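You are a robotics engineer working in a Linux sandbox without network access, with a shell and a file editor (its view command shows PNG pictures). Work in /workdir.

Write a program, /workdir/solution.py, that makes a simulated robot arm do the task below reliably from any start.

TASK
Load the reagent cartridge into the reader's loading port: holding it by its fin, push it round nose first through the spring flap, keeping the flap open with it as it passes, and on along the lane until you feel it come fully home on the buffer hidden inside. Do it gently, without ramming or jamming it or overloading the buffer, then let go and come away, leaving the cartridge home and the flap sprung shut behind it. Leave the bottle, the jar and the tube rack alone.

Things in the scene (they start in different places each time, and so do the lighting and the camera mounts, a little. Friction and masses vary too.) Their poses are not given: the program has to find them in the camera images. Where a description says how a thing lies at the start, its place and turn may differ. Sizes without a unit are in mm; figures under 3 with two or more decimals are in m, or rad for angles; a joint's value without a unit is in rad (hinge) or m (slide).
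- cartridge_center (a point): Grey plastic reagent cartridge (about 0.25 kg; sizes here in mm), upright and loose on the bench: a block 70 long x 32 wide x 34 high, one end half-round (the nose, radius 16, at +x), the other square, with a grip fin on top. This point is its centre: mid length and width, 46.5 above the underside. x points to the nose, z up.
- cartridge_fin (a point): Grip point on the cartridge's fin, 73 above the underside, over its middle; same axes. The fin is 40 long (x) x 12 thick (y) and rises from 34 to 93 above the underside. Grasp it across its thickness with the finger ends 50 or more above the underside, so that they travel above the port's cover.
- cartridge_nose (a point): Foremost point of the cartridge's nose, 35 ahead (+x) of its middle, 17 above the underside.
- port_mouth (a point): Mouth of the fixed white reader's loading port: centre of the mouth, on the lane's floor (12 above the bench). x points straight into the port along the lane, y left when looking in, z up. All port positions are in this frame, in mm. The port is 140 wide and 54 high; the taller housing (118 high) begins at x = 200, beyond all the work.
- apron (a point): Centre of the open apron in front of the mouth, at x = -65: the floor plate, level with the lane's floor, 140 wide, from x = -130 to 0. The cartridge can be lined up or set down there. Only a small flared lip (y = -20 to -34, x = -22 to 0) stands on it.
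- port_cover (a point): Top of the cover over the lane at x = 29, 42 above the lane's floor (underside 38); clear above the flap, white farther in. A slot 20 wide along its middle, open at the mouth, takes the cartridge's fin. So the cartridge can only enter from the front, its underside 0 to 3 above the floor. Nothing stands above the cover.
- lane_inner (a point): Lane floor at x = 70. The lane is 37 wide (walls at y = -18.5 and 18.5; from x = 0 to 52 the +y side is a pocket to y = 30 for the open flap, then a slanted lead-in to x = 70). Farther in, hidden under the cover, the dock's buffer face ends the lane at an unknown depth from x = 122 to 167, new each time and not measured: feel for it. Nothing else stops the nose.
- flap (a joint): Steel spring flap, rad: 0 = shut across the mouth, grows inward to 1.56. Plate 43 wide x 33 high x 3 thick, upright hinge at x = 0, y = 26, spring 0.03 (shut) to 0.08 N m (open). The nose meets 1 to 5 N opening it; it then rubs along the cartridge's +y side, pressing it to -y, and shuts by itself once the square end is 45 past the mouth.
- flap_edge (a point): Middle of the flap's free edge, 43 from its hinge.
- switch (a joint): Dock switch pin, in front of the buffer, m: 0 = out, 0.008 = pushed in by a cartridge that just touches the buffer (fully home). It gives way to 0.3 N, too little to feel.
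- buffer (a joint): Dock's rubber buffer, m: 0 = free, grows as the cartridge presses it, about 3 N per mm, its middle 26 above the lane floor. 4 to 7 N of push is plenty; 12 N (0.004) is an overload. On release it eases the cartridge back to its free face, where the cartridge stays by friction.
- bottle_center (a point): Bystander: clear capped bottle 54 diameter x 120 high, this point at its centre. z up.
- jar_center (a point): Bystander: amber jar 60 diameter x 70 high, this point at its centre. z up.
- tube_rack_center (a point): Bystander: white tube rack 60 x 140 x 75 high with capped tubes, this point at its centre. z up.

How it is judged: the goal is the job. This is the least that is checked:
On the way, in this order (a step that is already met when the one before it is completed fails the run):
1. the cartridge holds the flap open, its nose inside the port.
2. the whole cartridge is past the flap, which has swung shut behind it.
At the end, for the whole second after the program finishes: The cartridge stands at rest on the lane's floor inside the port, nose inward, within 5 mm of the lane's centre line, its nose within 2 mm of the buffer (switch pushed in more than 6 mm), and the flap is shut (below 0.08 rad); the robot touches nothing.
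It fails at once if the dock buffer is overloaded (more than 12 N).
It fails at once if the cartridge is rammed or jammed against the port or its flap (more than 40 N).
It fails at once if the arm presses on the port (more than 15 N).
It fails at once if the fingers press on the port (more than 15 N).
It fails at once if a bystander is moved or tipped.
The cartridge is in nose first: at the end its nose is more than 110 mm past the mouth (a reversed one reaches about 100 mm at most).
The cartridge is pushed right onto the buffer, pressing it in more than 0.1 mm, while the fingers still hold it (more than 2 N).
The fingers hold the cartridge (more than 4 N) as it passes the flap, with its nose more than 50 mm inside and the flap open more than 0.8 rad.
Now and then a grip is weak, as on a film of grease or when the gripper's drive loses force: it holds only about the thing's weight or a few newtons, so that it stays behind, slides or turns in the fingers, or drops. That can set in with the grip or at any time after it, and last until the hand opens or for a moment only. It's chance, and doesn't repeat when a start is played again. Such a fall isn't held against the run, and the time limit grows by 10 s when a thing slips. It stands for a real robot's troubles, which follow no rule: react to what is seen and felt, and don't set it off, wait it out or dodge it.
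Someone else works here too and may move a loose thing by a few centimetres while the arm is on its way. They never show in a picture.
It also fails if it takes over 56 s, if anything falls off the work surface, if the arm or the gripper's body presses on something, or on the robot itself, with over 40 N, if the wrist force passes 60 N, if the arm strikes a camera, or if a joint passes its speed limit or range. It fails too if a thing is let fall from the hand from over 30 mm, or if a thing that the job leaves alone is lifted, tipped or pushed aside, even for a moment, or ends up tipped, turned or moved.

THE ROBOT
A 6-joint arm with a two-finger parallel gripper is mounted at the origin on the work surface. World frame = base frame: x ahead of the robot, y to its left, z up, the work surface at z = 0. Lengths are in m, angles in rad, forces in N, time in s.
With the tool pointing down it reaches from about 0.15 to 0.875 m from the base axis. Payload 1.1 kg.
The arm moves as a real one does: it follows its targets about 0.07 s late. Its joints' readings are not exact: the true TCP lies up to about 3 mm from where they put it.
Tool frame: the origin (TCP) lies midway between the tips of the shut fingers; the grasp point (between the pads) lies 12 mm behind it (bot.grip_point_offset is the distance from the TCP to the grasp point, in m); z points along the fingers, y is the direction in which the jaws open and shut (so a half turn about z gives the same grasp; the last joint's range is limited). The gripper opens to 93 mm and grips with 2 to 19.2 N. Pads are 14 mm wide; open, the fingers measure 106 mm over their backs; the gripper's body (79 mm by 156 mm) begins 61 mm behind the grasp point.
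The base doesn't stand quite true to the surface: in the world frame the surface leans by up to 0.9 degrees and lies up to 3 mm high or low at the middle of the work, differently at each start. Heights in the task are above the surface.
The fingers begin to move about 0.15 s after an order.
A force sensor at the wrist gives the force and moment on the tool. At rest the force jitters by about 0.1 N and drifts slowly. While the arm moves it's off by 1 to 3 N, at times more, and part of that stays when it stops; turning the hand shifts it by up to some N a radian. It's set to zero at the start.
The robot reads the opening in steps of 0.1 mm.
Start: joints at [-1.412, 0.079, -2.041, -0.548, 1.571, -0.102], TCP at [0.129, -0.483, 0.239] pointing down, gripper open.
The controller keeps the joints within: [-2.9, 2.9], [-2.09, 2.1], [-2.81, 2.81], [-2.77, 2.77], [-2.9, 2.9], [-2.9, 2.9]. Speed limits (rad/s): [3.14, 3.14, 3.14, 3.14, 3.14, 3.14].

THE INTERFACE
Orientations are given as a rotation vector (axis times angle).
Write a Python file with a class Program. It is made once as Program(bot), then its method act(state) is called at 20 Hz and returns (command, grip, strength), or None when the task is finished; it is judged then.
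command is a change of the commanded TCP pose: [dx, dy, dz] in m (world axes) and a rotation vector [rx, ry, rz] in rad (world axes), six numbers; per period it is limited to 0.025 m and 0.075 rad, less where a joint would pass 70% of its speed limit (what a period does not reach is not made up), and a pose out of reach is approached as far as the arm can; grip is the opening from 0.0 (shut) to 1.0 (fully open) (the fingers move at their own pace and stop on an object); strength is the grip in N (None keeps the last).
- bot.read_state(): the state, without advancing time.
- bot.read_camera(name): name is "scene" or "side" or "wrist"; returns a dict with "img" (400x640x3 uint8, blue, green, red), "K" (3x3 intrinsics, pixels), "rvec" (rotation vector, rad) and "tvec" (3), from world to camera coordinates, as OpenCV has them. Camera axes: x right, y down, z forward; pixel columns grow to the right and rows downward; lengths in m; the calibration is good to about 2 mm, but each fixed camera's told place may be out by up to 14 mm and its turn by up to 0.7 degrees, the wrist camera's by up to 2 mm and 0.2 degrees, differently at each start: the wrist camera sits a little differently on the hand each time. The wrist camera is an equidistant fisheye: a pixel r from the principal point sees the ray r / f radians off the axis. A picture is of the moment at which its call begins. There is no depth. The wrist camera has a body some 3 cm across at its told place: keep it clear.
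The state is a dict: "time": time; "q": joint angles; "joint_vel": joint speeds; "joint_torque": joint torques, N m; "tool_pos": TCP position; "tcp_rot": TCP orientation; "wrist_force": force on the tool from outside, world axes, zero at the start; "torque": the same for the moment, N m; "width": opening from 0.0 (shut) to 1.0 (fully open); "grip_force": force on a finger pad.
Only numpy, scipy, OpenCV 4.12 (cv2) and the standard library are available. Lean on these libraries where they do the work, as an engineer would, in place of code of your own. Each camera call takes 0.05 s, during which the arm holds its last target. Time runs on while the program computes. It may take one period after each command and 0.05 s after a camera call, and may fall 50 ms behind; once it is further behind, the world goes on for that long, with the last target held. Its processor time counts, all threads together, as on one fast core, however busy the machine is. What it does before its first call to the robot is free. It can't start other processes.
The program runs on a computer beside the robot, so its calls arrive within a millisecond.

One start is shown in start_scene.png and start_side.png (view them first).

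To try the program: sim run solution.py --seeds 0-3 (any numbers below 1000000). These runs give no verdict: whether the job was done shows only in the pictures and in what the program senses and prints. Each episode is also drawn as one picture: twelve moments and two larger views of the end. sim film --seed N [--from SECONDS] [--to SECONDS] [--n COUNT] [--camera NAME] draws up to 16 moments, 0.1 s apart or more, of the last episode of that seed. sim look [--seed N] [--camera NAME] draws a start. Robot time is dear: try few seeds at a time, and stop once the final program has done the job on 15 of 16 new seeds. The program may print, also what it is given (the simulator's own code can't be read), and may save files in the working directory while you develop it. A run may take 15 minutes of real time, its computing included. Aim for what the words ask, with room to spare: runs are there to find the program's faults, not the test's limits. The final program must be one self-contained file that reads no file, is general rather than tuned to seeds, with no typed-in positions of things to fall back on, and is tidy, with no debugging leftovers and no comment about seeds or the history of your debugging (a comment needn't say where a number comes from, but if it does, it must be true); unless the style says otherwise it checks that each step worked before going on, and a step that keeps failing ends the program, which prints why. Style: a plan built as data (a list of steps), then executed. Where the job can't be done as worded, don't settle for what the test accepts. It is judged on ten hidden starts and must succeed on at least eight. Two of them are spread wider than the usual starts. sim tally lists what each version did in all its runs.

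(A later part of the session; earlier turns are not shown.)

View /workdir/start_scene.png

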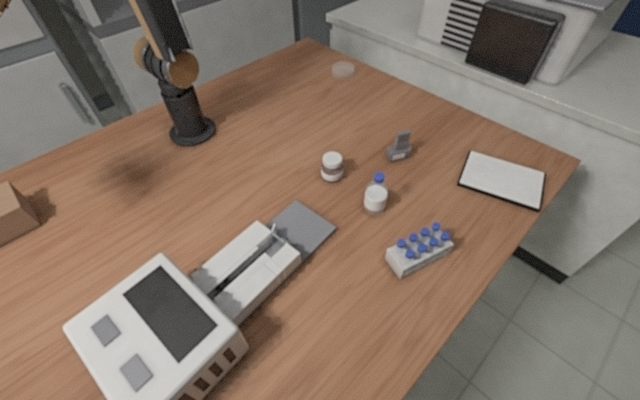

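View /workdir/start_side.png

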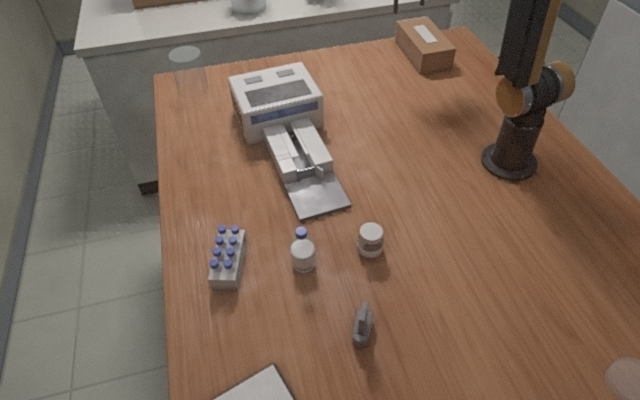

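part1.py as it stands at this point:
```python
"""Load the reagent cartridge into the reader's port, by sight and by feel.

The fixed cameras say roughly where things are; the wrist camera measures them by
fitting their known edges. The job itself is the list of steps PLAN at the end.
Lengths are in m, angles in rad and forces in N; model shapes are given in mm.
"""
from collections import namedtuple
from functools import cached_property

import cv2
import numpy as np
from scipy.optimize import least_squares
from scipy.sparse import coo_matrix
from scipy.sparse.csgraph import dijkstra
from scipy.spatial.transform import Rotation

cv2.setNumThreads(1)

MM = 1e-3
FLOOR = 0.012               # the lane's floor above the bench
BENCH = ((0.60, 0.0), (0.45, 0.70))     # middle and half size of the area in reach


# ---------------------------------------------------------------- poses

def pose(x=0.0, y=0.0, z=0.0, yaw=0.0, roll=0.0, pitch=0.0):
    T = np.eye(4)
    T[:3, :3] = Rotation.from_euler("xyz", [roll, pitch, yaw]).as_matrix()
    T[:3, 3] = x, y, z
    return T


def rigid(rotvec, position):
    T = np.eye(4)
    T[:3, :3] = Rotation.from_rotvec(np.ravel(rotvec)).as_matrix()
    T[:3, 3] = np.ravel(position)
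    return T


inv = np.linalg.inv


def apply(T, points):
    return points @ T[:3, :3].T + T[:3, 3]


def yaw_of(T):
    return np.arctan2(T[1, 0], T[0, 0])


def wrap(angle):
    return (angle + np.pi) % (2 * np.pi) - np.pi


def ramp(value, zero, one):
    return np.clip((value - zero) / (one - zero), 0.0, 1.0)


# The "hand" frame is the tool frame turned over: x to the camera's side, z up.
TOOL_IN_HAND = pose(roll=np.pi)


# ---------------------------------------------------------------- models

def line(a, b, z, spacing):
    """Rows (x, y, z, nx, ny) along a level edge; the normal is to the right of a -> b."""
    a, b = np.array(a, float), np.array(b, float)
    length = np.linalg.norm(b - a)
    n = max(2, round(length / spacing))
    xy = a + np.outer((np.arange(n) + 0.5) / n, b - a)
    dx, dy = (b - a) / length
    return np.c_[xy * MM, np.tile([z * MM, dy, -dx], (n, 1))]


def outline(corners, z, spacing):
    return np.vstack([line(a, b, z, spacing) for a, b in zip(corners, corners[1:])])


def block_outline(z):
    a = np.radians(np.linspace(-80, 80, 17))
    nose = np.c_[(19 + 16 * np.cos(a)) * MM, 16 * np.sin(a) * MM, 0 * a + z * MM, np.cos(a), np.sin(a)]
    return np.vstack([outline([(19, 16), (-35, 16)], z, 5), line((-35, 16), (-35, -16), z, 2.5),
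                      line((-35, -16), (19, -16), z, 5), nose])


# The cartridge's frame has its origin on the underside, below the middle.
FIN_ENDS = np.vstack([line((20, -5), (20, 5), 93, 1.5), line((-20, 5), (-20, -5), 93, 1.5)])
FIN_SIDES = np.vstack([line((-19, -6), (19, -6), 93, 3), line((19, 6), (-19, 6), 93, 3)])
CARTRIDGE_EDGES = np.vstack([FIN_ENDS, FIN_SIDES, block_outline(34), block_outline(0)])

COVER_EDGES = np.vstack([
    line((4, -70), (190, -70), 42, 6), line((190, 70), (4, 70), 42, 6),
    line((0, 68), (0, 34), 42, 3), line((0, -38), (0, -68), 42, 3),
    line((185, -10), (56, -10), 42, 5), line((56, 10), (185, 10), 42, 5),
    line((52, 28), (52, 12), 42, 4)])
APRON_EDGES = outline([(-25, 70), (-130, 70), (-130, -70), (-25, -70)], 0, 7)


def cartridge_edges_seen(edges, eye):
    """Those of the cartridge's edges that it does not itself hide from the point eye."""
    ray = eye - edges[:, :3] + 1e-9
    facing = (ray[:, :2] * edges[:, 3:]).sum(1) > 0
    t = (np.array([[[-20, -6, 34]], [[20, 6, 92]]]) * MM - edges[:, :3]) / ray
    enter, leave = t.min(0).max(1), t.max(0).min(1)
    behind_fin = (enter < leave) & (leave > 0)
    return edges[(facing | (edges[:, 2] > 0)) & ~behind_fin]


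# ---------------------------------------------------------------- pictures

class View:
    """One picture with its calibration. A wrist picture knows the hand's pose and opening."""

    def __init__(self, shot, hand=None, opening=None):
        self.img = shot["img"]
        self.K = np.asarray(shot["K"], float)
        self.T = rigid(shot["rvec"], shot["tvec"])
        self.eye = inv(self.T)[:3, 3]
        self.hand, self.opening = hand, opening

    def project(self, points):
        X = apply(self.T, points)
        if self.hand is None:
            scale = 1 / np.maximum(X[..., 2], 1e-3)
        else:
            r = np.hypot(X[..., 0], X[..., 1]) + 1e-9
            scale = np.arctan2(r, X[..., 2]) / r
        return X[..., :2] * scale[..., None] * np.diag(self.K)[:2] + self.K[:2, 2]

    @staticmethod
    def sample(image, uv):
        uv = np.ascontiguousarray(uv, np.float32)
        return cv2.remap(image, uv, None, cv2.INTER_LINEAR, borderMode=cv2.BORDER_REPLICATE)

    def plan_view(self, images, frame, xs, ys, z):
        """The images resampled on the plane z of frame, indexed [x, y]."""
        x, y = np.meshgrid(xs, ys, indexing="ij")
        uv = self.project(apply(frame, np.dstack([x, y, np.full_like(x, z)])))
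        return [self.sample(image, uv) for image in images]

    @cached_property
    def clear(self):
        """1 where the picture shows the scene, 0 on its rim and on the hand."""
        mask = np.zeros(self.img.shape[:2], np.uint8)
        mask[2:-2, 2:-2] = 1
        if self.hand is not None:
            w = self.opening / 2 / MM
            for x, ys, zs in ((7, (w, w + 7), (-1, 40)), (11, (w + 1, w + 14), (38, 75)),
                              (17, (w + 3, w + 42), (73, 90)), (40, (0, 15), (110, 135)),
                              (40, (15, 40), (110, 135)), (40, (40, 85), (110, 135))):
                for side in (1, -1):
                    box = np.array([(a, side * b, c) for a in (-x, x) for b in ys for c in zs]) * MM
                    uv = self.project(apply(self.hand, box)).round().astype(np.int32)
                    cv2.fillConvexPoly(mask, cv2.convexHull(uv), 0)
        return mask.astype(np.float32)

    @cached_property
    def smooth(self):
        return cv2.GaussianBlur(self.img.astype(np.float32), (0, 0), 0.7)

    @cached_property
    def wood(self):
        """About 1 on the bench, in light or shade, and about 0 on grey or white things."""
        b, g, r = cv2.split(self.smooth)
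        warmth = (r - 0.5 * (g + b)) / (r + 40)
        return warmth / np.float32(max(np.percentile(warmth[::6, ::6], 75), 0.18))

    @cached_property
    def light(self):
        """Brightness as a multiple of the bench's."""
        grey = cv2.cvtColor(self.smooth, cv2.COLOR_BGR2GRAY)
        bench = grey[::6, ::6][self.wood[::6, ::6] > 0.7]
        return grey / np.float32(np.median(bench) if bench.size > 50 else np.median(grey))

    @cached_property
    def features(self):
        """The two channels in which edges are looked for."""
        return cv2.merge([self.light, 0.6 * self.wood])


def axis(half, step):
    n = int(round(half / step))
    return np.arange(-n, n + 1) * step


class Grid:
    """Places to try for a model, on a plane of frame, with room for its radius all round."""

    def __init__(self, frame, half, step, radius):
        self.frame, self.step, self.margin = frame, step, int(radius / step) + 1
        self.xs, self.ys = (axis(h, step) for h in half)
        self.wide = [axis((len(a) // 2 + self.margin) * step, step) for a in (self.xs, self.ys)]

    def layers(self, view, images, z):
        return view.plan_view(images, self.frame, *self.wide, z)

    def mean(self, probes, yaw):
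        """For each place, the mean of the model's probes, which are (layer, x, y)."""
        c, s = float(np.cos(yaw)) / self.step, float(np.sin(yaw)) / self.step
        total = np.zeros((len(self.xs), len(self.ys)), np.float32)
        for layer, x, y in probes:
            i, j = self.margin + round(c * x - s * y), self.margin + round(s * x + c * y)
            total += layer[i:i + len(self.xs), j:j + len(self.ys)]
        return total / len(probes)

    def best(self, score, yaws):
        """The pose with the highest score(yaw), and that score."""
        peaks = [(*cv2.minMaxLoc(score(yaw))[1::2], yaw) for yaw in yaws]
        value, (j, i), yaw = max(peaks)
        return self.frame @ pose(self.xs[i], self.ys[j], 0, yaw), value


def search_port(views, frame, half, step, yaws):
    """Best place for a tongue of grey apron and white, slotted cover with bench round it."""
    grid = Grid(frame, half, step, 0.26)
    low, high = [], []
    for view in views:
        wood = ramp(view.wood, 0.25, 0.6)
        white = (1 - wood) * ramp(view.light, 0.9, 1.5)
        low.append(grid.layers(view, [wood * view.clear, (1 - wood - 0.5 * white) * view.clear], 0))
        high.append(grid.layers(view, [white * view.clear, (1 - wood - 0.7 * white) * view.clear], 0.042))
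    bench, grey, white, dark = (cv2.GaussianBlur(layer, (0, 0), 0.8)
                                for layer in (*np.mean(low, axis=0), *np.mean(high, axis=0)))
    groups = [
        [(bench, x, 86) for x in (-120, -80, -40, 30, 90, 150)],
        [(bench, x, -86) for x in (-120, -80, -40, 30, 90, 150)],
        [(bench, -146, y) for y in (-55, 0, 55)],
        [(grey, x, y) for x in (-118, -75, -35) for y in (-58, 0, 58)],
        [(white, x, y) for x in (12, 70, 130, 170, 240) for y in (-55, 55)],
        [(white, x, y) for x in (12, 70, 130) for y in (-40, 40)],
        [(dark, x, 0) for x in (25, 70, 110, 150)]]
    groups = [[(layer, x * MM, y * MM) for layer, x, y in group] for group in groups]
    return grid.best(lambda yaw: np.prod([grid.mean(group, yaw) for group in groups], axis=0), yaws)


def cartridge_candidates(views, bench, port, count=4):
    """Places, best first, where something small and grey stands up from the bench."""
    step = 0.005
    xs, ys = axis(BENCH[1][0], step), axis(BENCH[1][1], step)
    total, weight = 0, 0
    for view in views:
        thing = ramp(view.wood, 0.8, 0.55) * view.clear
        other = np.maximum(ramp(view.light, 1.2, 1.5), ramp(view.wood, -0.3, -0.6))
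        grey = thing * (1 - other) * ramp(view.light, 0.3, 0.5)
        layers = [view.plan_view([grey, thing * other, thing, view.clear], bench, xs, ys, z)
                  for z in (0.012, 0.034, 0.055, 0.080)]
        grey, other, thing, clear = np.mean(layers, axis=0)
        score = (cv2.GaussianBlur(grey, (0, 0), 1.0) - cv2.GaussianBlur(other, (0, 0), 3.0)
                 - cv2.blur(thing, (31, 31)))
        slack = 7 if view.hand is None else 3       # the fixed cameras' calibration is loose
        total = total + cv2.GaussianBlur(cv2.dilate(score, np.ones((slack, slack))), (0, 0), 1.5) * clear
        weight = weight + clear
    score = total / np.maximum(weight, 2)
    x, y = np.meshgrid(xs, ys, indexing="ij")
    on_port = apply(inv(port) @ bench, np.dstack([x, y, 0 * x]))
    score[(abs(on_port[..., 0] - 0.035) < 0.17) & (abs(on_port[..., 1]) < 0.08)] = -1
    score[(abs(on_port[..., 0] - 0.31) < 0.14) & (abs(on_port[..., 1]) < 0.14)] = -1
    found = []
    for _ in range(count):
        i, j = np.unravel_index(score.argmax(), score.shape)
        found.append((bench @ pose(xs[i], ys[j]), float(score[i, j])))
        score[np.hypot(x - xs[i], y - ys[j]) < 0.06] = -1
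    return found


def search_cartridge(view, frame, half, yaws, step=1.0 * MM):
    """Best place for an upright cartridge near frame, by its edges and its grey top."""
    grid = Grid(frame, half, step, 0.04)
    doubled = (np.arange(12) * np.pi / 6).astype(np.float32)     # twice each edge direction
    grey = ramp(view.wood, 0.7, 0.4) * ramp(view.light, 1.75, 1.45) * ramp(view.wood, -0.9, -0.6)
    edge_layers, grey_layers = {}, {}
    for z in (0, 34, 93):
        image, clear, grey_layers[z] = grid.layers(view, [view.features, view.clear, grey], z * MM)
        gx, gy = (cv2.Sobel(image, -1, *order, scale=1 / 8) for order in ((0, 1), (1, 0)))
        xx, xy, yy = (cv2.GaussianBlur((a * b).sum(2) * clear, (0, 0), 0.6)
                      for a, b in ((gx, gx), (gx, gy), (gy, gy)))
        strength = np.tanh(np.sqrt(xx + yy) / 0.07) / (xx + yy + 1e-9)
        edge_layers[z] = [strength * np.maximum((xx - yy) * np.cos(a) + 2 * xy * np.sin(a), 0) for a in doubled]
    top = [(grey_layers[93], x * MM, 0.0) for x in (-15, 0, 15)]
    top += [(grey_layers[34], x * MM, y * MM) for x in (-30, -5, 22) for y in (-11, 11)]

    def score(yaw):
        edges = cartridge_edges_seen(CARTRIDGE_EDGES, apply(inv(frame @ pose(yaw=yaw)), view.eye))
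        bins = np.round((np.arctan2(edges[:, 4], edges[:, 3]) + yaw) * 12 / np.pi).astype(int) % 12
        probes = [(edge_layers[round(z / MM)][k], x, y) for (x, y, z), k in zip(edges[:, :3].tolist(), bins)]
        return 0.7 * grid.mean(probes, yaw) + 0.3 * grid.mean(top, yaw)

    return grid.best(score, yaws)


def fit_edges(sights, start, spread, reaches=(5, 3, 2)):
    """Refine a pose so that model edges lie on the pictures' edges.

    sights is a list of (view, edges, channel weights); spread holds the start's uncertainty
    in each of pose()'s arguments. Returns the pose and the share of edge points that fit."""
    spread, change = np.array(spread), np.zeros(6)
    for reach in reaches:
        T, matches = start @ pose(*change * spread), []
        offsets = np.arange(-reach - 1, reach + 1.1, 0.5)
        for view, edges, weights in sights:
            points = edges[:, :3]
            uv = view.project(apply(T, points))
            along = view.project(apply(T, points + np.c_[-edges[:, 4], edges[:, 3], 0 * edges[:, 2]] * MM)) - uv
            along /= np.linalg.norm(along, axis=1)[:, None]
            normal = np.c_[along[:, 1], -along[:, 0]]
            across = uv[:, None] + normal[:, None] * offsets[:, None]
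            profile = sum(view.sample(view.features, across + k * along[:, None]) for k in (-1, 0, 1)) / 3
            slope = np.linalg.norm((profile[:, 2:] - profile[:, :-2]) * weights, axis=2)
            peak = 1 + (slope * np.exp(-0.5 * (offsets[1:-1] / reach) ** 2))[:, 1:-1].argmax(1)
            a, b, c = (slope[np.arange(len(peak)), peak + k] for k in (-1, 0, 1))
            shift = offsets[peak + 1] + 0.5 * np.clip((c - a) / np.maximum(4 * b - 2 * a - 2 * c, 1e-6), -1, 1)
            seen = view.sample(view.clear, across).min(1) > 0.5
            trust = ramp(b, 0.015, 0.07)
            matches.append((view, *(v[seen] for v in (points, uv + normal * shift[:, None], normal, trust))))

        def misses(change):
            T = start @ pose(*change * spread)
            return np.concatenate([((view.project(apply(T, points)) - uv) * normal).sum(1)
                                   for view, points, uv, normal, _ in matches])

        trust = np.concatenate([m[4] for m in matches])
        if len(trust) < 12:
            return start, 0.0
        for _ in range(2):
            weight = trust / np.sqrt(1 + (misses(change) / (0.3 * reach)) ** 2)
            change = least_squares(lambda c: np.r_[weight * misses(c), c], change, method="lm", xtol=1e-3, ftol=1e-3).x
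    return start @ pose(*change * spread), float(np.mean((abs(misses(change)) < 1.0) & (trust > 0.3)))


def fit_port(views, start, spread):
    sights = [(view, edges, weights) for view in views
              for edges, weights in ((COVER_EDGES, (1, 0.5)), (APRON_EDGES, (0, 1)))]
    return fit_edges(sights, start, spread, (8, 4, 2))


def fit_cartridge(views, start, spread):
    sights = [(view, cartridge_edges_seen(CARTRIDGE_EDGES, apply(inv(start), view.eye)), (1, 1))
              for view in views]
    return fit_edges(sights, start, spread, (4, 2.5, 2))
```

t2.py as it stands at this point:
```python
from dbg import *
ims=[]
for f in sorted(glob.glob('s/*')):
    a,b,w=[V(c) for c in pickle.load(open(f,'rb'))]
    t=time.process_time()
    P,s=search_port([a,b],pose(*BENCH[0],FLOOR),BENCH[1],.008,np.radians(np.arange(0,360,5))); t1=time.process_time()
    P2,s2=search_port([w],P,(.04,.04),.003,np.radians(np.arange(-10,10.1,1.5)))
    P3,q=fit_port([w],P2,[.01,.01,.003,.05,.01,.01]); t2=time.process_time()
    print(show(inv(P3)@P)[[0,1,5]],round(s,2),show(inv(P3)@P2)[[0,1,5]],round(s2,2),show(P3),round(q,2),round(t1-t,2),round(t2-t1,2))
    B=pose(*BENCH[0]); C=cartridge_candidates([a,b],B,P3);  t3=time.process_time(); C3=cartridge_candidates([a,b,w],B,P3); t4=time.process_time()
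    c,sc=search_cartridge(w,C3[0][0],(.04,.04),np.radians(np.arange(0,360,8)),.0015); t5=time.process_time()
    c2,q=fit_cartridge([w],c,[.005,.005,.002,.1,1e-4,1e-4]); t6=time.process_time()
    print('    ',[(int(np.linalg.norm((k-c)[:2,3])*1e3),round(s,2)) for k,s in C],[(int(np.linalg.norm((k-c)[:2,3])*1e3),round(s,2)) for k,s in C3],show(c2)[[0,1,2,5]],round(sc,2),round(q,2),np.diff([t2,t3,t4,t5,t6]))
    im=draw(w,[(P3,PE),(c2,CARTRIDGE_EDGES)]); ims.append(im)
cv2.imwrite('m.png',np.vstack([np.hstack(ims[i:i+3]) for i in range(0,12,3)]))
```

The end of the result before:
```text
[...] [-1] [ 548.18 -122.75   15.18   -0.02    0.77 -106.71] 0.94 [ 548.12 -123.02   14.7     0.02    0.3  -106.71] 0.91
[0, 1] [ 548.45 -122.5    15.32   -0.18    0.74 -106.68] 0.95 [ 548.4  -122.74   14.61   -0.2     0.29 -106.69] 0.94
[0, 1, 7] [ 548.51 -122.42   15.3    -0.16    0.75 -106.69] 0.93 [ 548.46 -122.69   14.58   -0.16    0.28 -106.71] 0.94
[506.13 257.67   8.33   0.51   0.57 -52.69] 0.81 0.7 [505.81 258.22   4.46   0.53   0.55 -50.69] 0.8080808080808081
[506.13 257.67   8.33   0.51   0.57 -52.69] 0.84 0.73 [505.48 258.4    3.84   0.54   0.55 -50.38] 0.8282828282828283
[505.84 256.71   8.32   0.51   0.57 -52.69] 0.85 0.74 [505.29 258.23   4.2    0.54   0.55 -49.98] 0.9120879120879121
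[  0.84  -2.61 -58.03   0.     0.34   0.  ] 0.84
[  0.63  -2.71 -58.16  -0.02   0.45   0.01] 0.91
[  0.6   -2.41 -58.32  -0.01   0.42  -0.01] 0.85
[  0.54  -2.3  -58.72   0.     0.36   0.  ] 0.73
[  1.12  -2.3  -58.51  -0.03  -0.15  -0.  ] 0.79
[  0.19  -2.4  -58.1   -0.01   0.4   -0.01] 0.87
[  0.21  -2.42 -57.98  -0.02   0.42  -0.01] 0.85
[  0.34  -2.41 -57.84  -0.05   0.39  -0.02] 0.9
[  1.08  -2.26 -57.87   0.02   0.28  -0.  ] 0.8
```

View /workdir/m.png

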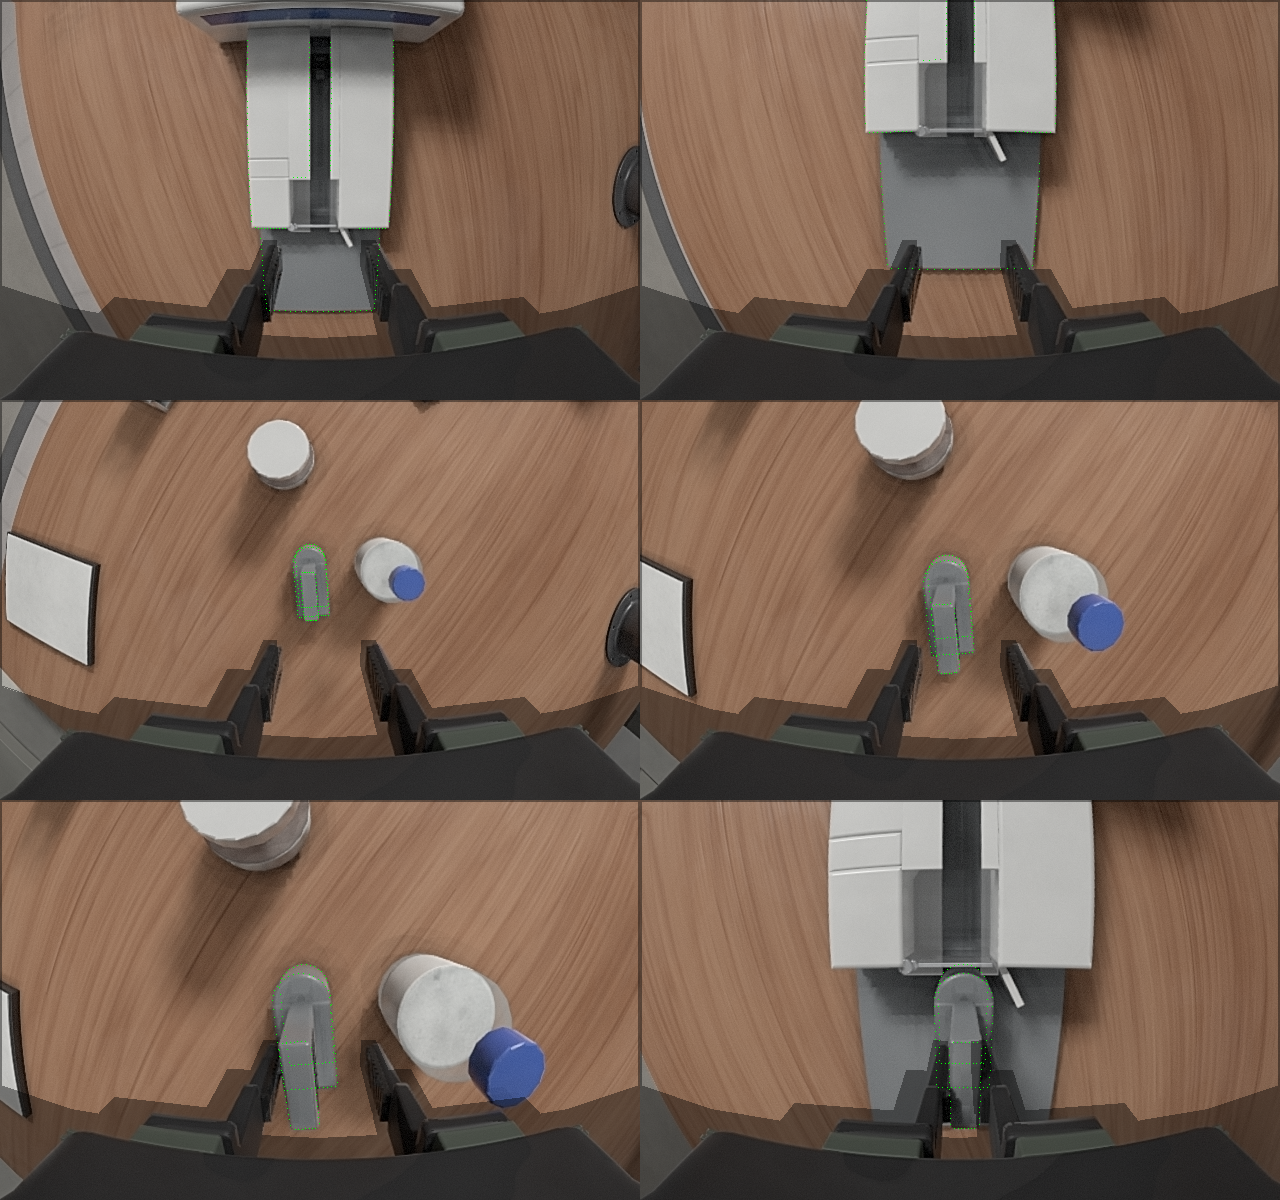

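```bash
cd /workdir; python3 - <<'E'
s=open('part1.py').read()
a=s.index('    groups = [\n'); b=s.index('    groups = [[(layer')
s=s[:a]+'''    d = 1.7 * step / MM         # how far from an edge a probe stands
    groups = [
        [(bench, x, 70 + d) for x in (-120, -80, -40, 30, 90, 150)],
        [(bench, x, -70 - d) for x in (-120, -80, -40, 30, 90, 150)],
        [(bench, -130 - d, y) for y in (-55, -20, 0, 20, 55)],
        [(grey, x, y) for x in (d - 130, -75, -35) for y in (d - 70, 0, 70 - d)],
        [(white, x, y) for x in (d, 70, 130, 170, 240) for y in (d - 70, 70 - d)],
        [(white, x, y) for x in (d, 70, 130) for y in (-40, 40)],
        [(dark, x, 0) for x in (25, 70, 110, 150)]]
'''+s[b:]
s=s.replace('(110, 135)','(115, 135)')
a=s.index('def fit_port'); b=s.index('def fit_cartridge')
s=s[:a]+'''def fit_port(views, start, spread, reaches):
    return fit_edges([(view, COVER_EDGES) for view in views], start, spread, reaches)


def fit_cartridge(view, start, spread):
    edges = cartridge_edges_seen(CARTRIDGE_EDGES, apply(inv(start), view.eye))
    return fit_edges([(view, edges)], start, spread, (4, 2.5, 2))


def fin_shift(view, cartridge, reach):
    """How far ahead of its place in the pose cartridge the fin's top is seen, and how clearly."""
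    step = 0.4 * MM
    n, end = round(reach / step), round(20 * MM / step)
    strip, clear = view.plan_view([view.features, view.clear], cartridge,
                                  axis((n + end) * step, step), axis(3.6 * MM, step), 93 * MM)
    slope = np.linalg.norm(np.gradient(np.median(strip, axis=1), axis=0), axis=1) * clear.min(1)
    edge = cv2.GaussianBlur(np.tanh(slope / 0.03)[:, None], (1, 0), 0, sigmaY=1.5)[:, 0]
    score = (edge[:2 * n + 1] + edge[2 * end:]) / 2
    return (score.argmax() - n) * step, float(score.max())


# ---------------------------------------------------------------- a way across the bench

def plan_route(views, port, cartridge, goal):
    """Points (x, y) of the port's frame that take the cartridge, unturned and low over bare
    bench, to goal, and the least room that it has beside it on the way."""
    step = 0.004
    start = inv(port) @ cartridge
    ends = np.array([start[:2, 3], goal])
    xs, ys = (np.arange(low - 0.16, high + 0.16, step) for low, high in zip(ends.min(0), ends.max(0)))
    free = True
    for z in (0.005, 0.045):
        bare = False
        for view in views:
            layer, = view.plan_view([view.wood * view.clear], port, xs, ys, z - FLOOR)
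            slack = 11 if view.hand is None else 3
            bare = bare | cv2.erode((layer > 0.68).astype(np.uint8), np.ones((slack, slack))).astype(bool)
        free = free & bare
    x, y = np.meshgrid(xs, ys, indexing="ij")
    own = apply(inv(start), np.dstack([x, y, 0 * x]))
    free |= (abs(own[..., 0]) < 0.050) & (abs(own[..., 1]) < 0.030)
    free |= (x > -0.145) & (x < 0) & (abs(y) < 0.085)
    free &= ~((x > -0.025) & (abs(y) < 0.075))
    room = cv2.distanceTransform(free.astype(np.uint8), cv2.DIST_L2, 5) * step
    di, dj = np.round(start[:2, 0] * 0.019 / step).astype(int)
    room = np.min([np.roll(room, (k * di, k * dj), (0, 1)) for k in (-1, 0, 1)], axis=0) - 0.020
    cost = (1 + (0.035 / np.maximum(room, 0.001)) ** 3).ravel()
    cells = np.arange(room.size).reshape(room.shape)
    inner = cells[6:-6, 6:-6].ravel()
    moves = [(1, 0), (0, 1), (1, 1), (1, -1), (2, 1), (2, -1), (1, 2), (1, -2)]
    a = np.tile(inner, len(moves))
    b = np.concatenate([inner + i * len(ys) + j for i, j in moves])
    length = np.repeat(np.hypot(*np.transpose(moves)), len(inner))
    graph = coo_matrix((length * (cost[a] + cost[b]), (a, b)), shape=(room.size, room.size))
    first, last = (cells[abs(xs - p[0]).argmin(), abs(ys - p[1]).argmin()] for p in ends)
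    _, towards = dijkstra(graph.tocsr(), directed=False, indices=last, return_predecessors=True)
    route = [first]
    while route[-1] != last:
        route.append(towards[route[-1]])
    points = np.c_[x.ravel()[route], y.ravel()[route]]
    points = np.vstack([ends[0], points[1:-1], ends[1]])
    for _ in range(3):
        points[1:-1] = (points[:-2] + 2 * points[1:-1] + points[2:]) / 4
    return points, float(room.ravel()[route].min())
'''
s=s.replace("sights is a list of (view, edges, channel weights)","sights is a list of (view, edges)").replace("for view, edges, weights in sights","for view, edges in sights").replace("(profile[:, 2:] - profile[:, :-2]) * weights","profile[:, 2:] - profile[:, :-2]")
a=s.index('APRON_EDGES ='); s=s[:a]+s[s.index('\n',a)+1:]
open('part1.py','w').write(s)
E
sed -i 's/^PE=.*/PE=COVER_EDGES/' dbg.py
cat > part2.py <<'E'


# ---------------------------------------------------------------- the arm

PERIOD = 0.05
FULL_OPENING = 0.093
STRENGTH = 19.2
WRIST_RANGE = 2.75          # of the last joint, with some to spare


class Failed(Exception):
    """A step did not do what it should."""


class Arm:
    """Motions are generators that yield one pose command per period."""

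    def __init__(self, bot):
        self.bot = bot
        self.state = bot.read_state()
        self.target = self.hand
        self.opening = FULL_OPENING

    @property
    def hand(self):
        return rigid(self.state["tcp_rot"], self.state["tool_pos"]) @ TOOL_IN_HAND

    @property
    def gap(self):
        return self.state["width"] * FULL_OPENING

    @property
    def force(self):
        return np.array(self.state["wrist_force"])

    def look(self, camera="wrist"):
        before = self.bot.read_state()
        shot = self.bot.read_camera(camera)
        self.state = self.bot.read_state()
        if camera != "wrist":
            return View(shot)
        return View(shot, rigid(before["tcp_rot"], before["tool_pos"]) @ TOOL_IN_HAND,
                    before["width"] * FULL_OPENING)

    def send(self, T):
        turn = Rotation.from_matrix(T[:3, :3] @ self.target[:3, :3].T).as_rotvec()
        command = np.r_[T[:3, 3] - self.target[:3, 3], turn]
        self.target = T
        yield command

    def rest(self, periods):
        """Stand still; returns the mean force over the later half of the time."""
        forces = []
        for _ in range(periods):
            yield np.zeros(6)
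            forces.append(self.force)
        return np.mean(forces[periods // 2:], axis=0)

    def wrist_angle(self, T, heading=None):
        """The last joint's angle at T: the one nearest mid range, or for an unwrapped heading."""
        here = self.hand
        swing = np.arctan2(T[1, 3], T[0, 3]) - np.arctan2(here[1, 3], here[0, 3])
        return wrap(self.state["q"][5] + swing - (yaw_of(T) - yaw_of(here)))

    def move(self, goal, speed=0.45, via=(), watch=None, settle=3):
        """Go to goal through the points via, turning the way that the wrist's range allows."""
        start = self.target
        points = np.array([start[:3, 3], *via, goal[:3, 3]])
        way = np.r_[0, np.cumsum(np.linalg.norm(np.diff(points, axis=0), axis=1) + 1e-9)]
        swing = np.arctan2(goal[1, 3], goal[0, 3]) - np.arctan2(start[1, 3], start[0, 3])
        twist = self.wrist_angle(goal) - self.wrist_angle(start)
        turn = swing - twist
        lean = Rotation.from_matrix(goal[:3, :3] @ (pose(yaw=turn) @ start)[:3, :3].T).as_rotvec()
        cruise = max(way[-1] / speed, abs(turn) / 1.4, abs(twist) / 1.8, abs(swing) / 1.0, PERIOD)
        rise = min(max(round(np.sqrt(cruise) * 0.5 / PERIOD), 2), 8)
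        pace = np.convolve(np.ones(int(np.ceil(cruise / PERIOD))), np.ones(rise))
        for u in np.cumsum(pace) / pace.sum():
            T = rigid(u * lean, np.zeros(3)) @ pose(yaw=u * turn) @ start
            T[:3, 3] = [np.interp(u * way[-1], way, p) for p in points.T]
            yield from self.send(T)
            if watch:
                watch()
        yield from self.rest(settle) if settle else ()
        if settle and np.linalg.norm(self.hand[:3, 3] - goal[:3, 3]) > 0.012:
            self.target = self.hand
            raise Failed("the arm did not get where it was sent")

    def set_fingers(self, opening, periods):
        for self.opening in np.linspace(self.gap, opening, periods + 1)[1:]:
            yield np.zeros(6)
        yield from self.rest(5)

    def bump_watch(self, limit):
        """A watch that fails a move when the force changes by more than limit."""
        free = self.force

        def watch():
            if np.linalg.norm(self.force - free) > limit:
                self.target = self.hand
                raise Failed("the hand met something on its way")
        return watch


# ---------------------------------------------------------------- the job

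NOSE = 0.035                # ahead of the cartridge's middle
FIN_THICKNESS = 0.012
FIN_OPENING = 0.034         # fingers apart by enough to pass over the fin
TIPS_HEIGHT = 0.057         # finger ends above the cartridge's underside
HOVER_HEIGHT = 0.130        # finger ends above the fin and the bystanders
LOOK_HEIGHT = 0.200
CARRY_LOW = 0.011           # underside above the apron: a fall from here leaves it standing
CARRY_HIGH = 0.135          # underside above the apron: clear of every bystander
LINE_UP = -0.072            # the cartridge's middle on the apron, ready for the push
GLIDE = 0.0014              # underside above the floor during the push
BUFFER_ZONE = (0.116, 0.176)    # the nose's depths at which the buffer can be met
HOME_FORCE = 4.0
JAM_FORCE = 13.0
TURNS = np.radians(np.arange(0, 360, 8))


class Job:
    """What is known of the scene, and the actions that PLAN is made of."""

    def __init__(self, arm):
        self.arm = arm
        self.port = None            # pose of the port's mouth
        self.cartridge = None       # pose in which the cartridge was last seen or left
        self.in_hand = None         # its pose in the hand while it is held
        self.guesses = []           # places at which to look for it
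        self.views = []             # recent pictures of the bench round it
        self.floor = 0.0            # height of the lane's floor in the port's frame, as felt
        self.home = None            # depth of the nose at the buffer

    # ----- helpers

    def standing(self, T):
        """T stood upright on whatever is below it, the port's floor or the bench."""
        local = inv(self.port) @ T
        x, y = local[:2, 3]
        on_port = -0.13 < x < 0.2 and abs(y) < 0.07
        return self.port @ pose(x, y, 0 if on_port else -FLOOR, yaw_of(local))

    def held(self):
        """Pose of the held cartridge in the port's frame."""
        return inv(self.port) @ self.arm.hand @ self.in_hand

    def hand_for(self, x, y, z):
        """The hand's pose that puts the held cartridge there in the port's frame, nose inward."""
        return self.port @ pose(x, y, z) @ inv(self.in_hand)

    def check_grip(self):
        if abs(self.arm.gap - FIN_THICKNESS) > 0.003:
            raise Failed("the fin is not between the fingers")
        if self.arm.state["grip_force"] < 0.4 * STRENGTH:
            raise Failed("the grip has gone weak")

    def measure_cartridge(self, view, near, half, yaws):
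        found, score = search_cartridge(view, self.standing(near), half, yaws, 1.5 * MM)
        flips = [search_cartridge(view, self.standing(found), (0.007, 0.004), flip + axis(0.07, 0.035))
                 for flip in (0, np.pi)]
        found, score = max(flips, key=lambda flip: flip[1])
        found, share = fit_cartridge(view, found, [0.005, 0.005, 0.002, 0.1, 1e-4, 1e-4])
        return found if score > 0.6 and share > 0.5 else None

    def measure_hold(self, view):
        """Update in_hand from a picture; the pads fix the cartridge's yaw and roll."""
        shift, _ = fin_shift(view, view.hand @ self.in_hand, 0.006)
        found, share = fit_cartridge(view, view.hand @ self.in_hand @ pose(shift),
                                     [0.003, 0.003, 0.003, 1e-4, 1e-4, 1e-4])
        if share < 0.5:
            raise Failed("the cartridge has shifted in the fingers")
        self.in_hand = inv(view.hand) @ found

    def close_on_fin(self):
        self.in_hand = pose(z=-TIPS_HEIGHT, yaw=np.pi * (abs(yaw_of(inv(self.arm.hand) @ self.cartridge)) > np.pi / 2))
        yield from self.arm.set_fingers(0.009, 5)
        self.arm.opening = 0.0
        yield from self.arm.rest(4)
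        self.check_grip()

    def open_fingers(self):
        if self.in_hand is not None:
            self.cartridge = self.standing(self.arm.hand @ self.in_hand)
            self.in_hand = None
        yield from self.arm.set_fingers(FIN_OPENING, 2)

    def rise(self, height):
        up = height - (inv(self.port) @ self.arm.target)[2, 3]
        if up > 0:
            yield from self.arm.move(self.arm.target @ pose(z=up), 0.25, settle=0)

    # ----- steps

    def find_port(self):
        self.views = [self.arm.look("scene"), self.arm.look("side")]
        self.port, score = search_port(self.views, pose(*BENCH[0], FLOOR), BENCH[1], 0.008,
                                       np.radians(np.arange(0, 360, 5)))
        if score < 0.02:
            raise Failed("the reader is not in the pictures")
        yield from ()

    def measure_port(self):
        """Two pictures from along the lane give its place, direction and slope."""
        arm = self.arm
        yield from arm.move(self.port @ pose(0.03, 0, LOOK_HEIGHT))
        far = arm.look()
        port, _ = search_port([far], self.port, (0.045, 0.045), 0.003, axis(0.24, 0.024))
        port, share = fit_port([far], port, [0.01, 0.01, 0.005, 0.05, 0.003, 0.003], (10, 5, 2))
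        if share < 0.6:
            raise Failed("the port's edges are not where they should be")
        yield from arm.move(port @ pose(-0.075, 0, LOOK_HEIGHT))
        near = arm.look()
        self.port, share = fit_port([far, near], port, [0.003, 0.003, 0.003, 0.02, 0.01, 0.01], (4, 2))
        if share < 0.6:
            raise Failed("the two views of the port disagree")

    def find_cartridge(self):
        """Look down on the likeliest place that has not been tried yet."""
        arm = self.arm
        if not self.guesses:
            self.views = [arm.look("scene"), arm.look("side")]
            self.guesses = cartridge_candidates(self.views, pose(*BENCH[0]), self.port)
        guess = self.guesses.pop(0)
        x, y = guess[:2, 3]
        arm.opening = FULL_OPENING
        yield from arm.move(pose(x, y, LOOK_HEIGHT + FLOOR, np.arctan2(y, x)))
        view = arm.look()
        self.views.append(view)
        self.cartridge = self.measure_cartridge(view, guess, (0.07, 0.07), TURNS)
        if self.cartridge is None:
            raise Failed("no upright cartridge is to be seen")
        self.guesses = []

    def hover(self):
        """Get over the fin, the camera at the nose's end if the wrist can turn that far."""
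        arm = self.arm
        arm.opening = FIN_OPENING
        apron = (self.port @ pose(LINE_UP))[:3, 3]
        for _ in range(3):
            above = self.cartridge @ pose(z=HOVER_HEIGHT)
            here = arm.wrist_angle(above)
            there = here + np.arctan2(apron[1], apron[0]) - np.arctan2(above[1, 3], above[0, 3])
            if max(abs(here), abs(there)) > WRIST_RANGE:
                above = above @ pose(yaw=np.pi)
            yield from arm.move(above)
            view = arm.look()
            found = self.measure_cartridge(view, self.cartridge, (0.05, 0.05), TURNS)
            if found is None:
                raise Failed("the cartridge is no longer below the hand")
            change, self.cartridge = inv(self.cartridge) @ found, found
            if np.linalg.norm(change[:2, 3]) < 0.006 and abs(yaw_of(change)) < 0.15:
                self.views.append(view)
                return
            self.views += [view, arm.look("scene"), arm.look("side")]
        raise Failed("the cartridge does not stay in one place")

    def grasp(self):
        arm = self.arm
        turned = abs(yaw_of(inv(arm.hand) @ self.cartridge)) > np.pi / 2
        grip = self.cartridge @ pose(z=TIPS_HEIGHT, yaw=np.pi * turned)
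        yield from arm.move(grip, 0.15, via=[apply(grip, np.array([0, 0, 0.05]))], watch=arm.bump_watch(7))
        view = arm.look()
        found, score = search_cartridge(view, self.cartridge, (0.02, 0.02), axis(0.12, 0.06))
        if score < 0.5 or np.linalg.norm((inv(self.cartridge) @ found)[:2, 3]) > 0.005:
            raise Failed("the cartridge was moved")
        yield from self.close_on_fin()

    def lift(self):
        arm = self.arm
        before = arm.force
        yield from arm.move(arm.target @ pose(z=CARRY_LOW - self.held()[2, 3]), 0.08, settle=4)
        self.check_grip()
        expected = self.in_hand
        self.measure_hold(arm.look())
        if (before - arm.force)[2] < 0.8 or abs(self.in_hand[2, 3] - expected[2, 3]) > 0.006:
            raise Failed("the cartridge did not come up with the hand")

    def carry(self):
        """Round the bystanders if there is room, else over them; turn only above the apron."""
        arm = self.arm
        start = self.held()
        route, room = plan_route(self.views, self.port, self.port @ start, (LINE_UP, 0))
        route = np.c_[route, np.full(len(route), CARRY_LOW)]
        if room < 0.006:
            route = np.array([route[0], route[0], route[-1], route[-1]])
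            route[1:3, 2] = CARRY_HIGH
        hand_offset = (inv(self.port) @ arm.hand)[:3, 3] - start[:3, 3]
        points = apply(self.port, route + hand_offset)
        goal = arm.target.copy()
        goal[:3, 3] = points[-1]
        bump = arm.bump_watch(8)
        yield from arm.move(goal, 0.18, via=points[1:-1], watch=lambda: (bump(), self.check_grip()), settle=0)
        yield from arm.move(self.hand_for(LINE_UP, 0, CARRY_LOW), watch=self.check_grip)

    def line_up(self):
        """See cartridge and port in one picture, then feel for the floor."""
        arm = self.arm
        view = arm.look()
        self.measure_hold(view)
        self.port, _ = fit_port([view], self.port, [0.003, 0.003, 0.003, 0.002, 1e-4, 1e-4], (6, 3, 2))
        yield from arm.move(self.hand_for(LINE_UP, 0, 0.006), 0.05, settle=0)
        free = yield from arm.rest(4)
        while (arm.force - free)[2] < 1.5:
            self.check_grip()
            if self.held()[2, 3] < -0.007:
                raise Failed("the apron was not felt under the cartridge")
            yield from arm.send(arm.target @ pose(z=-0.4 * MM))
        self.floor = self.held()[2, 3]
        if self.in_hand[0, 0] < 0:
            raise Failed("the hand has to be turned round on the fin")

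    def push(self, depth, speed, stop):
        """Glide in along the lane until stop(push force) is true or the nose is at depth.

        The readings keep the cartridge on the centre line just above the floor; it gives
        way to the floor, the cover and the walls; the camera watches the fin for slip."""
        arm = self.arm
        aim, shift = np.array([0.0, self.floor + GLIDE]), np.zeros(3)
        x = (inv(self.port) @ arm.target @ self.in_hand)[0, 3]
        trim = (inv(self.port) @ arm.target @ self.in_hand)[1:3, 3] - aim
        periods = 0
        while x + NOSE < depth:
            self.check_grip()
            force = self.port[:3, :3].T @ (arm.force - self.free)
            if stop(-force[0]):
                return True
            if np.linalg.norm(force) > JAM_FORCE:
                raise Failed("the cartridge is jamming")
            excess = force[1:] - np.clip(force[1:], (-5, -1.2), (5, 1.2))
            self.give = np.clip(self.give + 0.06 * MM * excess, -0.003, 0.003)
            trim = np.clip(trim + 0.15 * (aim + self.give - self.held()[1:3, 3]), -0.003, 0.003)
            x += speed * PERIOD
            yield from arm.send(self.hand_for(x, *(aim + self.give + trim)))
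            periods += 1
            if periods % 4 == 0:
                view = arm.look()
                print("fin", round(x + NOSE, 4), fin_shift(view, view.hand @ self.in_hand, 0.012))
        return False

    def enter(self):
        arm = self.arm
        yield from arm.move(self.hand_for(LINE_UP + 0.005, 0, self.floor + GLIDE + 0.001), 0.02, settle=0)
        self.free = yield from arm.rest(3)
        self.give = np.zeros(2)
        yield from self.push(-0.006, 0.04, lambda force: False)
        yield from self.push(0.045, 0.025, lambda force: False)
        yield from self.push(BUFFER_ZONE[0], 0.04, lambda force: False)

    def seat(self):
        arm = self.arm
        forces = []

        def felt(force):
            forces.append(force)
            return len(forces) > 3 and force - np.convolve(forces, np.ones(3) / 3, "valid").min() > HOME_FORCE

        if not (yield from self.push(BUFFER_ZONE[1], 0.010, felt)):
            raise Failed("the buffer was not felt")
        pressed = yield from arm.rest(6)
        for _ in range(20):
            yield from arm.send(arm.target @ pose(-0.3 * MM))
            if self.port[:3, 0] @ (arm.force - pressed) > 2.5:
                break
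        self.home = self.held()[0, 3] + NOSE

    def leave(self):
        yield from self.open_fingers()
        self.arm.look()
        yield from self.rise(HOVER_HEIGHT)

    def check_result(self):
        yield from self.arm.move(self.port @ pose(0.03, 0, 0.16))
        self.arm.look()

    # ----- ways to recover

    def let_go(self):
        yield from self.open_fingers()
        yield from self.rise(HOVER_HEIGHT)


Step = namedtuple("Step", "name action recovery resume tries")

PLAN = [
    Step("find the port", Job.find_port, None, "find the port", 2),
    Step("measure the port", Job.measure_port, None, "find the port", 2),
    Step("find the cartridge", Job.find_cartridge, None, "find the cartridge", 5),
    Step("hover over the fin", Job.hover, None, "find the cartridge", 3),
    Step("grasp the fin", Job.grasp, Job.let_go, "hover over the fin", 4),
    Step("lift", Job.lift, Job.let_go, "hover over the fin", 3),
    Step("carry to the apron", Job.carry, Job.let_go, "hover over the fin", 3),
    Step("line up", Job.line_up, Job.let_go, "hover over the fin", 3),
    Step("push through the flap", Job.enter, None, "line up", 1),
    Step("push home", Job.seat, None, "push home", 1),
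    Step("let go and come away", Job.leave, None, "", 1),
    Step("check the result", Job.check_result, None, "", 1),
]


class Program:
    def __init__(self, bot):
        self.arm = Arm(bot)
        self.job = Job(self.arm)
        self.commands = self.execute(PLAN)

    def execute(self, plan):
        names = [step.name for step in plan]
        failures = dict.fromkeys(names, 0)
        index = 0
        while index < len(plan):
            step = plan[index]
            try:
                yield from step.action(self.job)
                print(f"{self.arm.state['time']:5.1f} s  {step.name}: done")
                index += 1
            except Failed as reason:
                failures[step.name] += 1
                print(f"{self.arm.state['time']:5.1f} s  {step.name}: {reason}")
                if failures[step.name] >= step.tries:
                    print(f"Giving up: '{step.name}' keeps failing.")
                    return
                if step.recovery:
                    yield from step.recovery(self.job)
                index = names.index(step.resume)

    def act(self, state):
        self.arm.state = state
        command = next(self.commands, None)
        if command is None:
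            return None
        return command, self.arm.opening / FULL_OPENING, STRENGTH
E
sed -i 's/found.append((bench @ pose(xs\[i\], ys\[j\]), float(score\[i, j\])))/found.append(bench @ pose(xs[i], ys[j]))/' part1.py
cat > tail.py <<'E'


import pickle, os
_P = Program
class Spy:
    def __init__(s, bot, log): s.b, s.log = bot, log
    def read_state(s): return s.b.read_state()
    def read_camera(s, n):
        st = s.b.read_state(); c = s.b.read_camera(n); j = s.prog.job
        s.log.append(dict(c, name=n, state=st, port=j.port, in_hand=j.in_hand, cart=j.cartridge)); return c
def _spy(name):
    f = globals()[name]
    def g(*a, **k):
        r = f(*a, **k)
        v = r[1]
        if name == 'plan_route': print('      route room', round(v * 1e3, 1), len(r[0]))
        else: print('     ', name, np.round(np.r_[r[0][:3, 3] * 1e3, Rotation.from_matrix(r[0][:3, :3]).as_euler('xyz', degrees=True)], 1).tolist(), round(v, 2))
        return r
    globals()[name] = g
for _n in ('search_port', 'fit_port', 'search_cartridge', 'fit_cartridge', 'plan_route'): _spy(_n)
class Program(_P):
    def __init__(s, bot):
        s.shots, s.tr = [], []; spy = Spy(bot, s.shots); spy.prog = s; super().__init__(spy)
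    def act(s, st):
        r = super().act(st); j = s.job
        s.tr.append((st, j.port, j.in_hand, s.arm.target, j.floor))
        if r is None or (st['time'] > 54 and not hasattr(s, 'dumped')):
            s.dumped = 1; n = 'log/%03d.pkl' % len(os.listdir('log')); print('LOG', n); pickle.dump((s.shots, s.tr), open(n, 'wb'))
        return r
E
mkdir -p log; cat > mk.sh <<'E'
cat part1.py part2.py > solution.py; cat solution.py tail.py > dev.py
E
sh mk.sh; sim run dev.py --seeds 0
```

```text
seed 0: ran (32.2 s, 1.2 s of it while the program computed)
  peaks (forces smoothed over 0.04 s; joint_speed as a share of its limit): {'wrist_N': 4.11, 'joint_speed': 0.46}
  printed:
          search_port [544.0, -112.0, 12.0, 0.0, 0.0, -105.0] 0.25
      0.2 s  find the port: done
          search_port [563.6, -73.8, 12.0, 0.0, 0.0, -106.4] 0.1
          fit_port [562.6, -76.3, 14.9, 0.0, 0.0, -106.7] 0.73
          fit_port [562.7, -75.6, 15.1, -0.1, 0.1, -106.7] 0.67
      3.2 s  measure the port: done
          search_cartridge [508.0, 255.0, 4.0, 0.1, 0.1, -48.0] 0.84
          search_cartridge [508.0, 255.0, 4.0, 0.1, 0.1, -52.0] 0.86
          search_cartridge [506.6, 255.1, 4.0, -0.1, -0.1, 128.0] 0.75
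          fit_cartridge [507.5, 254.4, 3.2, 0.1, 0.1, -50.5] 0.87
      5.6 s  find the cartridge: done
          search_cartridge [504.6, 257.9, 4.0, 0.1, 0.1, -50.5] 0.84
          search_cartridge [505.3, 257.1, 4.0, 0.1, 0.1, -50.5] 0.84
          search_cartridge [504.6, 257.9, 4.0, -0.1, -0.1, 129.5] 0.71
          fit_cartridge [505.0, 258.1, 2.0, 0.1, 0.1, -50.0] 0.86
      7.3 s  hover over the fin: done
          search_cartridge [504.2, 257.5, 2.0, 0.1, 0.1, -50.0] 0.85
      9.2 s  grasp the fin: done
          fit_cartridge [503.1, 256.0, 29.2, 0.1, 0.0, -50.0] 0.78
     10.0 s  lift: done
          route room 8.8 118
     15.3 s  carry to the apron: done
          fit_cartridge [583.3, -7.1, 27.3, -0.1, 0.0, -106.6] 0.65
          fit_port [563.2, -72.4, 14.9, -0.1, 0.1, -106.7] 0.25
     17.1 s  line up: done
    fin -0.024 (np.float64(0.0004), 0.49828609824180603)
    fin -0.016 (np.float64(0.0004), 0.49816983938217163)
    fin -0.008 (np.float64(0.0004), 0.49799519777297974)
    fin -0.001 (np.float64(0.0004), 0.49809324741363525)
    fin 0.004 (np.float64(0.0004), 0.4980015754699707)
    fin 0.009 (np.float64(0.0004), 0.4980993866920471)
    fin 0.014 (np.float64(0.0004), 0.498075395822525)
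    fin 0.019 (np.float64(0.0004), 0.4981881082057953)
    fin 0.024 (np.float64(0.0004), 0.49830305576324463)
    fin 0.029 (np.float64(0.0004), 0.498202919960022)
    fin 0.034 (np.float64(0.0004), 0.49828359484672546)
    fin 0.039 (np.float64(0.0004), 0.49822792410850525)
    fin 0.044 (np.float64(0.0004), 0.4981172978878021)
    fin 0.0533 (np.float64(0.0004), 0.498307466506958)
    fin 0.0613 (np.float64(-0.0024000000000000002), 0.4989062249660492)
    fin 0.0693 (np.float64(-0.0068000000000000005), 0.49778395891189575)
    fin 0.0773 (np.float64(-0.011600000000000001), 0.4970071017742157)
    fin 0.0853 (np.float64(0.0), 0.4641089141368866)
    fin 0.0933 (np.float64(0.0), 0.46889182925224304)
    fin 0.1013 (np.float64(0.0), 0.4694123864173889)
    fin 0.1093 (np.float64(0.0), 0.47005927562713623)
    fin 0.1173 (np.float64(0.0), 0.4708501994609833)
     23.6 s  push through the flap: done
    fin 0.1193 (np.float64(0.0), 0.4715518653392792)
    fin 0.1213 (np.float64(0.0), 0.47348400950431824)
    fin 0.1233 (np.float64(0.0), 0.4687751531600952)
    fin 0.1253 (np.float64(0.0), 0.4691210091114044)
    fin 0.1273 (np.float64(0.0), 0.46854910254478455)
    fin 0.1293 (np.float64(0.0), 0.46673575043678284)
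    fin 0.1313 (np.float64(0.0), 0.4690723121166229)
    fin 0.1333 (np.float64(0.0), 0.46876195073127747)
    fin 0.1353 (np.float64(0.0), 0.46506065130233765)
    fin 0.1373 (np.float64(0.0), 0.4711022675037384)
    fin 0.1393 (np.float64(0.0), 0.46447670459747314)
    fin 0.1413 (np.float64(0.0), 0.4686082601547241)
    fin 0.1433 (np.float64(0.0), 0.4735506474971771)
    fin 0.1453 (np.float64(0.0), 0.4653673768043518)
    fin 0.1473 (np.float64(0.0), 0.46953117847442627)
    fin 0.1493 (np.float64(0.0), 0.4699564576148987)
    fin 0.1513 (np.float64(0.0), 0.46509525179862976)
    fin 0.1533 (np.float64(0.0), 0.47172749042510986)
    fin 0.1553 (np.float64(0.0), 0.4637562930583954)
    fin 0.1573 (np.float64(0.0), 0.46832725405693054)
    fin 0.1593 (np.float64(0.0), 0.46570515632629395)
    fin 0.1613 (np.float64(0.0), 0.4655146300792694)
    fin 0.1633 (np.float64(0.0), 0.46865206956863403)
    fin 0.1653 (np.float64(-0.0056), 0.4984390437602997)
    fin 0.1673 (np.float64(-0.0068000000000000005), 0.49733272194862366)
    fin 0.1693 (np.float64(-0.0092), 0.48761025071144104)
    fin 0.1713 (np.float64(-0.0108), 0.4751521050930023)
    fin 0.1733 (np.float64(-0.012), 0.4949425160884857)
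    fin 0.1753 (np.float64(-0.0112), 0.48157787322998047)
     30.9 s  push home: the buffer was not felt
    Giving up: 'push home' keeps failing.
    LOG log/000.pkl
seed 0 drawn, picture: /workdir/pics/film_15_0.png
1 run
```

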